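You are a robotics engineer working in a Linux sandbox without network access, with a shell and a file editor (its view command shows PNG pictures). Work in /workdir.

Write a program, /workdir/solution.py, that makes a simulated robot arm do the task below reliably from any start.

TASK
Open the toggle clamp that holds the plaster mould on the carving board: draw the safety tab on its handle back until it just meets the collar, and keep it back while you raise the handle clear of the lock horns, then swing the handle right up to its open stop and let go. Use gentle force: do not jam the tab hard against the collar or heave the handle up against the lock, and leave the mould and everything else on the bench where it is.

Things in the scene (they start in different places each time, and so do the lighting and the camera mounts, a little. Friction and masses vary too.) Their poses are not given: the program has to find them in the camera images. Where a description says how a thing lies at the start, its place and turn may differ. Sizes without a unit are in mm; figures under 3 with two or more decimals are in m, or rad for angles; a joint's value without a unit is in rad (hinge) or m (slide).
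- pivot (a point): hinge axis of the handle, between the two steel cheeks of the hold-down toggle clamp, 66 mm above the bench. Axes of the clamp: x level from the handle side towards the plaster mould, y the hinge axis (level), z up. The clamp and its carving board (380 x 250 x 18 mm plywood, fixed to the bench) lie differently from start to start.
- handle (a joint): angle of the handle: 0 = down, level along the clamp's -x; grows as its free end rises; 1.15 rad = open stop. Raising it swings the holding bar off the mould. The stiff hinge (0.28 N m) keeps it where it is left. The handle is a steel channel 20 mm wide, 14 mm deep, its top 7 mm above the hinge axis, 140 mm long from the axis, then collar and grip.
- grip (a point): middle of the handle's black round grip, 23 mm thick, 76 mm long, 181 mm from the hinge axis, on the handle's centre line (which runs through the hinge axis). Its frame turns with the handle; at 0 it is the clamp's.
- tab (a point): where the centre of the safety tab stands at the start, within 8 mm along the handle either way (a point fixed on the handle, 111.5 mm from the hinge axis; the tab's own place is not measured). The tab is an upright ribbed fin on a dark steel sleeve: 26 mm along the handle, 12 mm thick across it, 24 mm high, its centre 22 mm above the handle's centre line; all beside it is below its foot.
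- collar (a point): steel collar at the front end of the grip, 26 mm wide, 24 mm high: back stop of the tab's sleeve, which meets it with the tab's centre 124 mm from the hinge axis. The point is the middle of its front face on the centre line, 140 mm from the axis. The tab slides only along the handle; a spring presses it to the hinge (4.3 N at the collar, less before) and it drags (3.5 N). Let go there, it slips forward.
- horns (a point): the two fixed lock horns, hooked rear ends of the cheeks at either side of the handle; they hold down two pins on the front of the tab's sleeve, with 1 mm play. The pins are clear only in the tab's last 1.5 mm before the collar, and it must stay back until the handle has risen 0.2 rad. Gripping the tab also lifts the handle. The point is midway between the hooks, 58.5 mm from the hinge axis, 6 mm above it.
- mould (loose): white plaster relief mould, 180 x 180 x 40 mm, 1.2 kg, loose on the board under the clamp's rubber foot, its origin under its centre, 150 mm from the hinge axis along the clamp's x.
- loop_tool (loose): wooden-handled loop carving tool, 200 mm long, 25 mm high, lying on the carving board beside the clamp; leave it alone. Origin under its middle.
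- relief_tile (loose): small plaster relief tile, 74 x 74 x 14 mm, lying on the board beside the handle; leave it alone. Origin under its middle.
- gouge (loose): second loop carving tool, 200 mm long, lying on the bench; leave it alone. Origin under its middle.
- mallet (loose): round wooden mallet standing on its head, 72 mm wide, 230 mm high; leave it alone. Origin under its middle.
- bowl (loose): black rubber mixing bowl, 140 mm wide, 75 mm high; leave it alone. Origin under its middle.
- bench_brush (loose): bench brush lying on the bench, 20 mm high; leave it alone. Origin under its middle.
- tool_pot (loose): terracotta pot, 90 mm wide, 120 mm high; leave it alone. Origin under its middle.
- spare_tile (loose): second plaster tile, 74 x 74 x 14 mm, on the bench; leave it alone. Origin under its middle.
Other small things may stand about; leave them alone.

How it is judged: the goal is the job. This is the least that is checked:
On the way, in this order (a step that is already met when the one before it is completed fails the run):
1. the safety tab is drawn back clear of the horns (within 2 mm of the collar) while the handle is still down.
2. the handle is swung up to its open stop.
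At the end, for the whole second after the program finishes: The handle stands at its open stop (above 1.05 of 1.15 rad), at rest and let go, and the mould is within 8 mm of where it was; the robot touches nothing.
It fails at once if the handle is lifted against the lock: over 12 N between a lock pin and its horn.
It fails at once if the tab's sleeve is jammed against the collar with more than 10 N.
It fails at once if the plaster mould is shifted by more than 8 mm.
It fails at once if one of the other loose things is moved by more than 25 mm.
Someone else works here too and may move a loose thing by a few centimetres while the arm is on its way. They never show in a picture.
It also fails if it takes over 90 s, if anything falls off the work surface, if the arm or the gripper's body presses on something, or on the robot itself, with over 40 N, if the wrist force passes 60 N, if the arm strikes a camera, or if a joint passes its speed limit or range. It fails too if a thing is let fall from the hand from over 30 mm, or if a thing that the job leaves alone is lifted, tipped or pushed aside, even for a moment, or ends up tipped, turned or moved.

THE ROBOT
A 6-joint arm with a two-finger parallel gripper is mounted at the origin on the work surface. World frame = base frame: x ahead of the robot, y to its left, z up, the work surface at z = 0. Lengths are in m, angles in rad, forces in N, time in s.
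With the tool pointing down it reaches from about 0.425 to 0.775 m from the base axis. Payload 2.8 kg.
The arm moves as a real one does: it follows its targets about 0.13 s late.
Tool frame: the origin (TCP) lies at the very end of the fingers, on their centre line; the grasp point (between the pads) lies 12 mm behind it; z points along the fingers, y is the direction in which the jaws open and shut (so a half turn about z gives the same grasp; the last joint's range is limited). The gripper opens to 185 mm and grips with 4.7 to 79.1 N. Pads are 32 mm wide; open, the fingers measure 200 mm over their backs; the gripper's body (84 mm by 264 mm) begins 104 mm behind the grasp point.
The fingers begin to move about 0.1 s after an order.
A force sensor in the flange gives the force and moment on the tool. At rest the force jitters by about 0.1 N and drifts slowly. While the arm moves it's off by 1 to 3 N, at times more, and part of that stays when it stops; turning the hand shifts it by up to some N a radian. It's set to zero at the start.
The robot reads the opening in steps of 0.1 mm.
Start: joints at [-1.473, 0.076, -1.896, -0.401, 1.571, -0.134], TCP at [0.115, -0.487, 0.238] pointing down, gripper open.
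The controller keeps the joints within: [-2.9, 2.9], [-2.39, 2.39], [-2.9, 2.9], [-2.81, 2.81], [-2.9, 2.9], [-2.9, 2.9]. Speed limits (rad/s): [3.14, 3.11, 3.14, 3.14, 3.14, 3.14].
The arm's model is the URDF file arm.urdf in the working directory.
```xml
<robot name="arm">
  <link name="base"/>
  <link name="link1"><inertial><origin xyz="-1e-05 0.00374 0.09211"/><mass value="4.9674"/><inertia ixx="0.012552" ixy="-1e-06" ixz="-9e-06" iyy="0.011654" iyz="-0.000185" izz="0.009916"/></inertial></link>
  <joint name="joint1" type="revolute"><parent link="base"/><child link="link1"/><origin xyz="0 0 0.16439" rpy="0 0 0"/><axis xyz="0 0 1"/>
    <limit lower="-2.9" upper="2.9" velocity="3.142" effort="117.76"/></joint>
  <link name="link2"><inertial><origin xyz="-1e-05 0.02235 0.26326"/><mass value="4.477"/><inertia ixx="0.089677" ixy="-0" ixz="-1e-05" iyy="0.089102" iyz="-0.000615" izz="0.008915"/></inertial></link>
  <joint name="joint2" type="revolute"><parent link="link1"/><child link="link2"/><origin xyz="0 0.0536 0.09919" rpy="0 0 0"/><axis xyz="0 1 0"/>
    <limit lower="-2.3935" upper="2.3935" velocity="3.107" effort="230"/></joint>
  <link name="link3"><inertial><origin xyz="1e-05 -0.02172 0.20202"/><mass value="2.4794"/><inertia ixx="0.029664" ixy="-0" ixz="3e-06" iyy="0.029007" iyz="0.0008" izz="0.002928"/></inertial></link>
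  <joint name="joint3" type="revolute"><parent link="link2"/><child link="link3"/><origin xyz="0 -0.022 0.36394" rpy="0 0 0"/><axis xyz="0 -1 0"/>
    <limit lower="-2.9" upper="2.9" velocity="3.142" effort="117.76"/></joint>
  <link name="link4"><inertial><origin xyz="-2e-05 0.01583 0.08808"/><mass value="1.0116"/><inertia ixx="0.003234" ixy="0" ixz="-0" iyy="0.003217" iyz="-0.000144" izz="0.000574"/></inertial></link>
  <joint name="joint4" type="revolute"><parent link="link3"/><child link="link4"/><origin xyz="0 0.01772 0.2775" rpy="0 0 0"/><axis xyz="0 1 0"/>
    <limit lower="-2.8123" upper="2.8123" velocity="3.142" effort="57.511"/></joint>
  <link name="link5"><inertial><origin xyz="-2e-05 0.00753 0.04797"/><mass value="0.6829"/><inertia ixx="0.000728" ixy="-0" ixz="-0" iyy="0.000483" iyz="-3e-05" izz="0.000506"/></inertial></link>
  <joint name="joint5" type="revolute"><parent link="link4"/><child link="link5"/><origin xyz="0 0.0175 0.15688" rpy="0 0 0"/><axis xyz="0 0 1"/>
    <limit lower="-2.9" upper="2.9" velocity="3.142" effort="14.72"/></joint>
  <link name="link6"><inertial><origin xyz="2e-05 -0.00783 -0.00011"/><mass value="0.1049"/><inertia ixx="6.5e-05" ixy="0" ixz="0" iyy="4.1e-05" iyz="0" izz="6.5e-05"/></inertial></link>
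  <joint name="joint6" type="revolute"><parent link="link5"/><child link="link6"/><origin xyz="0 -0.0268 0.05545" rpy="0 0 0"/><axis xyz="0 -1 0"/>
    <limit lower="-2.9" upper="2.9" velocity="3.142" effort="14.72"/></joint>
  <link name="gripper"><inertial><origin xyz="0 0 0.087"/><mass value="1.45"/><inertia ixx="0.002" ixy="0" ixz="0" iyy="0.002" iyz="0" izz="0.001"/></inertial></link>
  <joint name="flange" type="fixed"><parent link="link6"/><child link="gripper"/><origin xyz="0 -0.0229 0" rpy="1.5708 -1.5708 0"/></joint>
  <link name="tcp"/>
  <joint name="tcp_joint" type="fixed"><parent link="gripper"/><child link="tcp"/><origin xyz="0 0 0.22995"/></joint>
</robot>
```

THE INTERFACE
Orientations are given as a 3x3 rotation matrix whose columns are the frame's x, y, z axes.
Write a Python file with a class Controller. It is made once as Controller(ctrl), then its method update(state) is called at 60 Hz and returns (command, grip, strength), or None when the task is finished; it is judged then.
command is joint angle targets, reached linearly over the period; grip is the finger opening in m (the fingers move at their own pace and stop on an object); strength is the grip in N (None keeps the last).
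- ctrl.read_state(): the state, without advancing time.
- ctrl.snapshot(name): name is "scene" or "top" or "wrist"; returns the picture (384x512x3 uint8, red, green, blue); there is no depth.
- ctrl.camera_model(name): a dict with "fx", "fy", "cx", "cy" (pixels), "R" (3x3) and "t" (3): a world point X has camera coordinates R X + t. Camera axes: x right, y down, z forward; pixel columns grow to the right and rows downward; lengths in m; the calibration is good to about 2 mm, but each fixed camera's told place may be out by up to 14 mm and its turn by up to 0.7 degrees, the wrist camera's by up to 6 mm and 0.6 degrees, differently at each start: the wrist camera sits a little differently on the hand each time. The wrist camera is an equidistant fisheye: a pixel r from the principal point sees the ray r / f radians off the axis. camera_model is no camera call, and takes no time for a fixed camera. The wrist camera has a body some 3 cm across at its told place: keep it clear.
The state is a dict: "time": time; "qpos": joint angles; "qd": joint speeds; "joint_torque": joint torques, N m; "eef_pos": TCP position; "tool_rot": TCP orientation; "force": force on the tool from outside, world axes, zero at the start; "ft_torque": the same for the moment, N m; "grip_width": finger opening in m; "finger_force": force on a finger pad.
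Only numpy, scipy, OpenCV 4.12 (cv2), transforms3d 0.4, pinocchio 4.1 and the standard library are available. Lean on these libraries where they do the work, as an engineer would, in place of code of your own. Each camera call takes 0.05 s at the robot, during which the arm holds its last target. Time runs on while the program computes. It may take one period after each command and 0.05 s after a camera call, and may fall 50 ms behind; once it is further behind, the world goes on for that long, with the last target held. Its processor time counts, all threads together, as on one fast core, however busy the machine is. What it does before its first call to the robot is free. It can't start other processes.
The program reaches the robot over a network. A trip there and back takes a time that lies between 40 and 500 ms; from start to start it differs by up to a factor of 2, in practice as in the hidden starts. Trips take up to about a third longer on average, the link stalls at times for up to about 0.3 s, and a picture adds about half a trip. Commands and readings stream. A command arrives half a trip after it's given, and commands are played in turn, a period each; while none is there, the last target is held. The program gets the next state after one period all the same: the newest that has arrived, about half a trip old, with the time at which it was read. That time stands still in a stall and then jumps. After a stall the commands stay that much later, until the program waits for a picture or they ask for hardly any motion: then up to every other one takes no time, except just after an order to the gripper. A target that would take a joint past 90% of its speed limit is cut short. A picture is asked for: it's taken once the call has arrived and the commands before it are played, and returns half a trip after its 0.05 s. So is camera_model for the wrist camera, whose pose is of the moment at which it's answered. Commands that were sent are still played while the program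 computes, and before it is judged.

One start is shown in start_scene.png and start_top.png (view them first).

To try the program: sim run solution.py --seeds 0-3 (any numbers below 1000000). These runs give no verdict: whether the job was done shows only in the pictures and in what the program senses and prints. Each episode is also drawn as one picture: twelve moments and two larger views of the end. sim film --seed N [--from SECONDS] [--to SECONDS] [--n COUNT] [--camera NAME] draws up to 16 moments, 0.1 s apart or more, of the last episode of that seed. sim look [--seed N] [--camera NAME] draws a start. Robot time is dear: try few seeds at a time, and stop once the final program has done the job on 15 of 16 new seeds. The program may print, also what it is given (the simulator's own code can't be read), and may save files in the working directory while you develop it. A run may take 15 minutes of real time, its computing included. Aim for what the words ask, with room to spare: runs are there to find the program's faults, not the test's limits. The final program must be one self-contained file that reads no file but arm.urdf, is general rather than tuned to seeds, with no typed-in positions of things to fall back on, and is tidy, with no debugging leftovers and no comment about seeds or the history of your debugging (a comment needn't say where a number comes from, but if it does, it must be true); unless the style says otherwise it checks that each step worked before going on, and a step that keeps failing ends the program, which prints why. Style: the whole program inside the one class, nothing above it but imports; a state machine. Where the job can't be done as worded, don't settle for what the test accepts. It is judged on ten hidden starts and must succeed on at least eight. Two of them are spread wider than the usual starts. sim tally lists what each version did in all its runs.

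View /workdir/start_scene.png

View /workdir/start_top.png

```bash
cd /workdir; ls -la; sim --help; sim run --help; sim look --help; sim film --help; nproc
```

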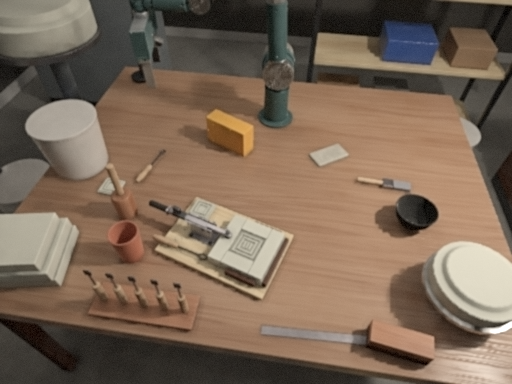

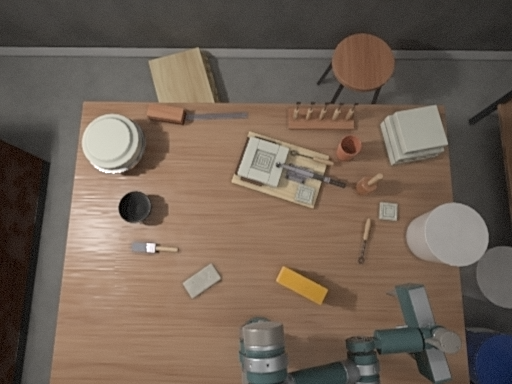

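```text
total 548
drwxr-xr-x  3 agent agent   4096 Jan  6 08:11 .
drwxr-xr-x 23 root  root    4096 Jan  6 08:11 ..
-rw-r--r--  1 agent agent   3038 Jan  1  1970 arm.urdf
drwxr-xr-x  2 agent agent   4096 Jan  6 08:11 pics
-rw-r--r--  1 agent agent 267640 Jan  1  1970 start_scene.png
-rw-r--r--  1 agent agent 271689 Jan  1  1970 start_top.png
usage: sim [-h] {run,look,film,tally} ...

positional arguments:
  {run,look,film,tally}

options:
  -h, --help            show this help message and exit
usage: sim run [-h] [--seeds SEEDS] [--film] program

positional arguments:
  program

options:
  -h, --help     show this help message and exit
  --seeds SEEDS
  --film
usage: sim look [-h] [--seed SEED] [--camera CAMERA]

options:
  -h, --help       show this help message and exit
  --seed SEED
  --camera CAMERA
usage: sim film [-h] [--seed SEED] [--from START] [--to STOP] [--n N]
                [--camera CAMERA]

options:
  -h, --help       show this help message and exit
  --seed SEED
  --from START
  --to STOP
  --n N
  --camera CAMERA
4
```

```bash
cd /workdir; for s in 0 1 2 3 4 5; do sim look --seed $s; done; sim look --seed 0 --camera wrist; ls pics; python3 -c "import cv2,scipy,pinocchio,sys;print(sys.version)"; python3 -c "import matplotlib"; python3 -c "import mujoco"
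```

```text
picture: /workdir/pics/look_1.png
picture: /workdir/pics/look_2.png
picture: /workdir/pics/look_3.png
picture: /workdir/pics/look_4.png
picture: /workdir/pics/look_5.png
picture: /workdir/pics/look_6.png
picture: /workdir/pics/look_7.png
look_1.png
look_2.png
look_3.png
look_4.png
look_5.png
look_6.png
look_7.png
3.13.15 (main, Aug  5 2026, 12:25:43) [GCC 15.3.0]
Traceback (most recent call last):
  File "<string>", line 1, in <module>
    import matplotlib
ModuleNotFoundError: No module named 'matplotlib'
```

```bash
cd /workdir; python3 -c "
import cv2
for i in range(1,8): print(cv2.imread(f'pics/look_{i}.png').shape)"
```

View /workdir/pics/look_1.png

View /workdir/pics/look_7.png

```text
(384, 512, 3)
(384, 512, 3)
(384, 512, 3)
(384, 512, 3)
(384, 512, 3)
(384, 512, 3)
(384, 512, 3)
```

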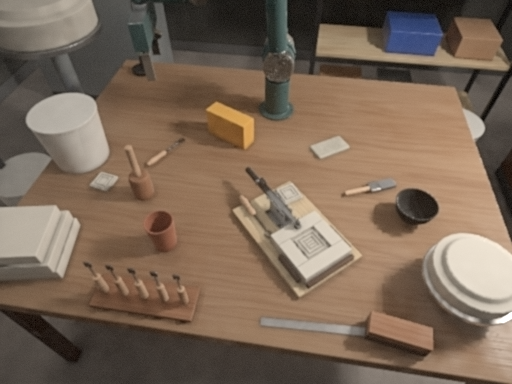

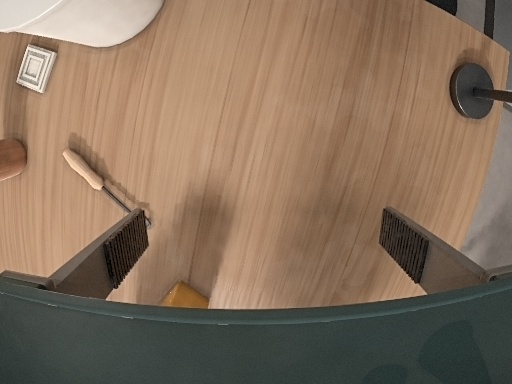

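```bash
cd /workdir; for s in 0 1 2 3 4 5 6 7 8 9 10 11; do sim look --seed $s --camera top; done >/dev/null; ls pics; python3 -c "
import cv2,numpy as np
im=[cv2.imread(f'pics/look_{i}.png')[60:384,40:480] for i in range(8,20)]
cv2.imwrite('m.png',np.vstack([np.hstack(im[i*4:i*4+4]) for i in range(3)]))"
```

View /workdir/m.png

```text
look_1.png
look_10.png
look_11.png
look_12.png
look_13.png
look_14.png
look_15.png
look_16.png
look_17.png
look_18.png
look_19.png
look_2.png
look_3.png
look_4.png
look_5.png
look_6.png
look_7.png
look_8.png
look_9.png
```

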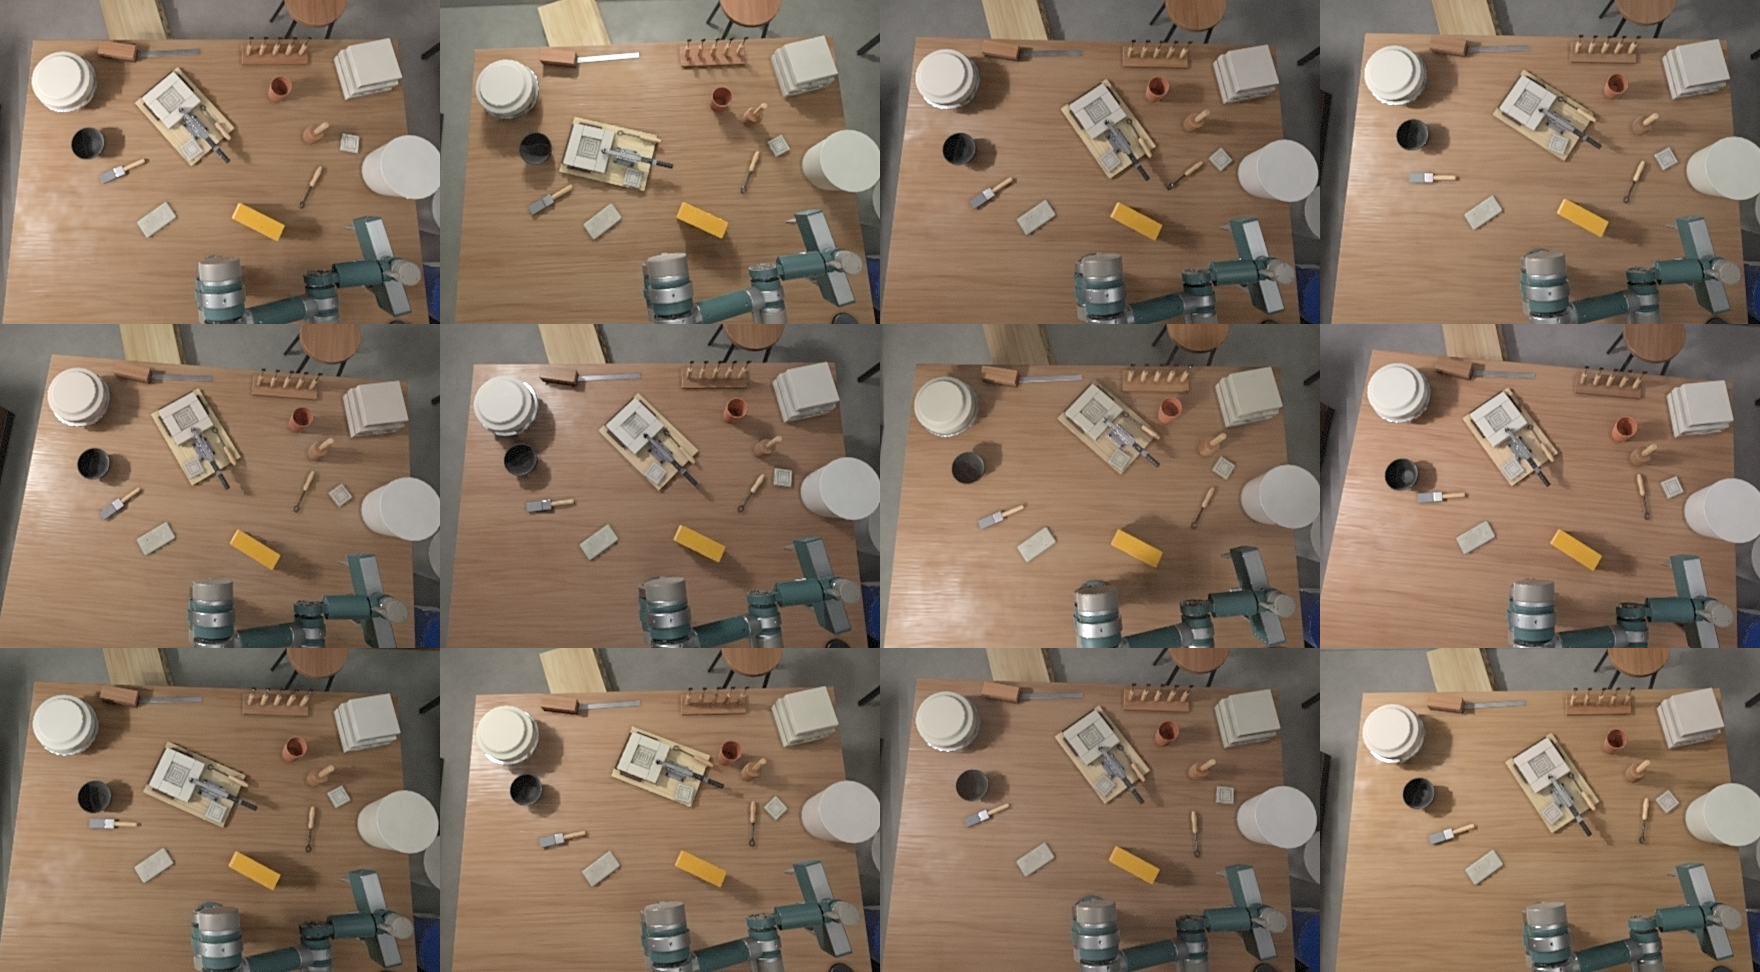

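```bash
cd /workdir; python3 -c "
import cv2,numpy as np,pinocchio as pin
im=cv2.imread('pics/look_8.png')[110:240,160:290]
cv2.imwrite('m.png',cv2.resize(im,None,fx=7,fy=7,interpolation=cv2.INTER_CUBIC))
m=pin.buildModelFromUrdf('arm.urdf');d=m.createData()
pin.framesForwardKinematics(m,d,np.array([-1.473, 0.076, -1.896, -0.401, 1.571, -0.134]));print(d.oMf[m.getFrameId('tcp')])
for i in range(1,7):print(d.oMi[i].translation)
"; sim tally
```

View /workdir/m.png

```text
  R =
    0.229723    -0.973256  0.000186388
   -0.973256    -0.229723  0.000223431
-0.000174638 -0.000232731           -1
  p =  0.114926 -0.486473  0.238405

[0.      0.      0.16439]
[0.05334389 0.00523353 0.26358   ]
[ 0.03414709 -0.02441534  0.62646945]
[ 0.07672607 -0.27692865  0.51809828]
[ 0.1094603  -0.43135033  0.51806633]
[ 0.11487936 -0.48652941  0.49125504]
no runs yet
```

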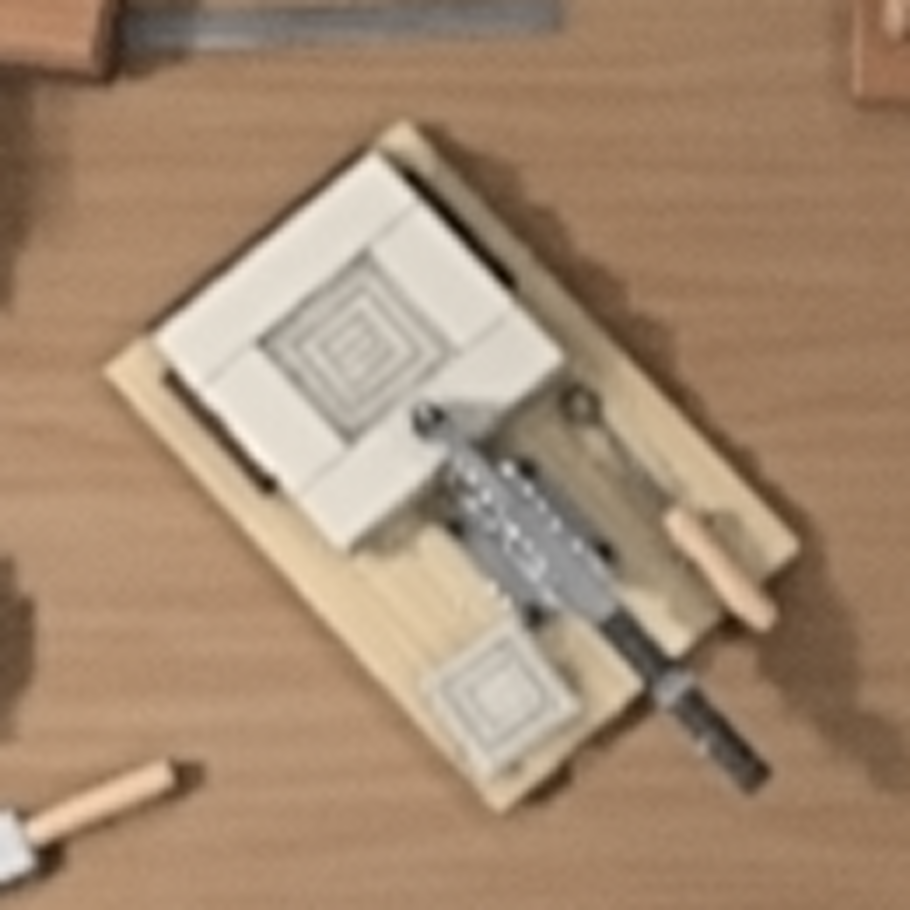

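```bash
cd /workdir; mkdir -p dev; cat > dev/ex1.py <<'E'
import numpy as np, pinocchio as pin, pickle, cv2
from scipy.spatial.transform import Rotation as Ro
class Controller:
    def __init__(s,ctrl):
        s.c=ctrl; s.m=pin.buildModelFromUrdf('arm.urdf'); s.d=s.m.createData(); s.f=s.m.getFrameId('tcp')
        s.g=s.run(); s.shots=[]; s.log=[]; s.grip=0.06
    def fk(s,q):
        pin.framesForwardKinematics(s.m,s.d,q); return s.d.oMf[s.f].copy()
    def ik(s,p,R,q):
        q=q.copy()
        for i in range(100):
            M=s.fk(q); e=np.r_[p-M.translation,pin.log3(R@M.rotation.T)]
            if np.linalg.norm(e)<1e-7: break
            J=pin.computeFrameJacobian(s.m,s.d,q,s.f,pin.LOCAL_WORLD_ALIGNED)
            dq=np.linalg.solve(J.T@J+1e-6*np.eye(6),J.T@e); q+=dq*min(1,0.3/np.abs(dq).max())
        return q
    def mj(s,q1,T):
        q0=s.q.copy(); n=int(T*60)
        for i in range(1,n+1):
            u=i/n; s.q=q0+(q1-q0)*(10*u**3-15*u**4+6*u**5); yield
    def wait(s,T):
        for i in range(int(T*60)): yield
    def shot(s,n):
        t0=s.c.read_state()['time']
        im=s.c.snapshot(n); cm=s.c.camera_model(n); st=s.c.read_state()
        s.shots.append((n,im,cm,st,s.q.copy())); print(n,t0,st['time'])
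    def run(s):
        s.q=np.array(s.st['qpos'])
        s.shot('top'); s.shot('scene'); s.shot('wrist')
        cm=s.shots[0][2]; print(cm)
        def bp(u,v,z):
            R=np.array(cm['R']); C=-R.T@np.array(cm['t']); r=R.T@np.array([(u-cm['cx'])/cm['fx'],(v-cm['cy'])/cm['fy'],1]); return C+r*(z-C[2])/r[2]
        a=bp(210.2,159.5,.058); b=bp(262.4,216,.066); x=a-b; x[2]=0; print(a,b,np.linalg.norm(x)); x/=np.linalg.norm(x)
        tab=b+x*.07
        def Rt(x): z=np.array([0,0,-1.]); return np.c_[x,np.cross(z,x),z]
        q=s.ik(s.st['eef_pos']+np.array([0,0,.12]),np.array(s.st['tool_rot']),s.q)
        yield from s.mj(q,1.0)
        q=q.copy(); q[0]=-0.3
        for sg,dx,z,T in [(1,-.03,.30,2.5),(1,-.03,.2,1),(1,0,.13,1),(1,-.05,.13,1),(-1,0,.2,3),(-1,0,.13,1),(-1,.05,.13,1)]:
            p=tab+x*dx; p[2]=z
            if T==3:
                yield from s.mj(s.ik(p,Rt(x),s.q),0.8)
                q=s.q.copy(); q[5]-=np.pi*np.sign(q[5])
            q=s.ik(p,Rt(sg*x),q); print(q)
            yield from s.mj(q,T); yield from s.wait(.5); s.shot('wrist')
        pickle.dump((s.shots,s.log),open('dev/ex1.pkl','wb'))
    def update(s,st):
        s.st=st
        try: next(s.g)
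        except StopIteration: return None
        s.log.append((st,s.q.copy()))
        return s.q,s.grip,10
E
sim run dev/ex1.py --seeds 0
```

```text
seed 0: ran (23.97 s)
  peaks (forces smoothed over 0.04 s; joint_speed as a share of its limit): {'wrist_N': 1.63, 'joint_speed': 0.62}
  printed:
    top 0.0 0.3333
    scene 0.3333 0.7917
    wrist 0.7917 1.525
    {'fx': 343.77361827089294, 'fy': 343.77361827089294, 'cx': 259.25838991508414, 'cy': 196.04141402676953, 'R': array([[-1.29782895e-02, -9.99915739e-01,  2.79333884e-04],
           [-9.81765892e-01,  1.26897300e-02, -1.89669987e-01],
           [ 1.89650461e-01, -2.73583249e-03, -9.81847859e-01]]), 't': array([-0.00905624,  0.5756176 ,  1.40454564])}
    [0.73861808 0.1936145  0.058     ] [ 0.48848014 -0.02847054  0.066     ] 0.3345007524484992
    [-0.13294804  0.07759471 -1.6625706  -0.16937177  1.57079393 -0.85901354]
    wrist 5.525 6.275
    [-0.13294804  0.17536812 -1.93381513 -0.5383897   1.57079393 -0.85901354]
    wrist 7.7833 8.5083
    [-0.09052059  0.35690947 -1.99274907 -0.7788649   1.57079381 -0.8165861 ]
    wrist 10.0167 10.7583
    [-0.16322691  0.2753181  -2.12221736 -0.82674198  1.57079401 -0.88929241]
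    wrist 12.2583 13.0
    [-0.09052106  0.23272121 -1.85879883 -0.52072104  1.57079884  2.32500609]
    wrist 17.3 18.05
    [-0.09052106  0.35690753 -1.99274648 -0.778855    1.57079884  2.32500609]
    wrist 19.5417 20.2917
    [-0.02704826  0.44181526 -1.84871077 -0.71972719  1.57079901  2.38847888]
    wrist 21.7917 22.5333
seed 0 drawn, picture: /workdir/pics/film_1_0.png
1 run
```

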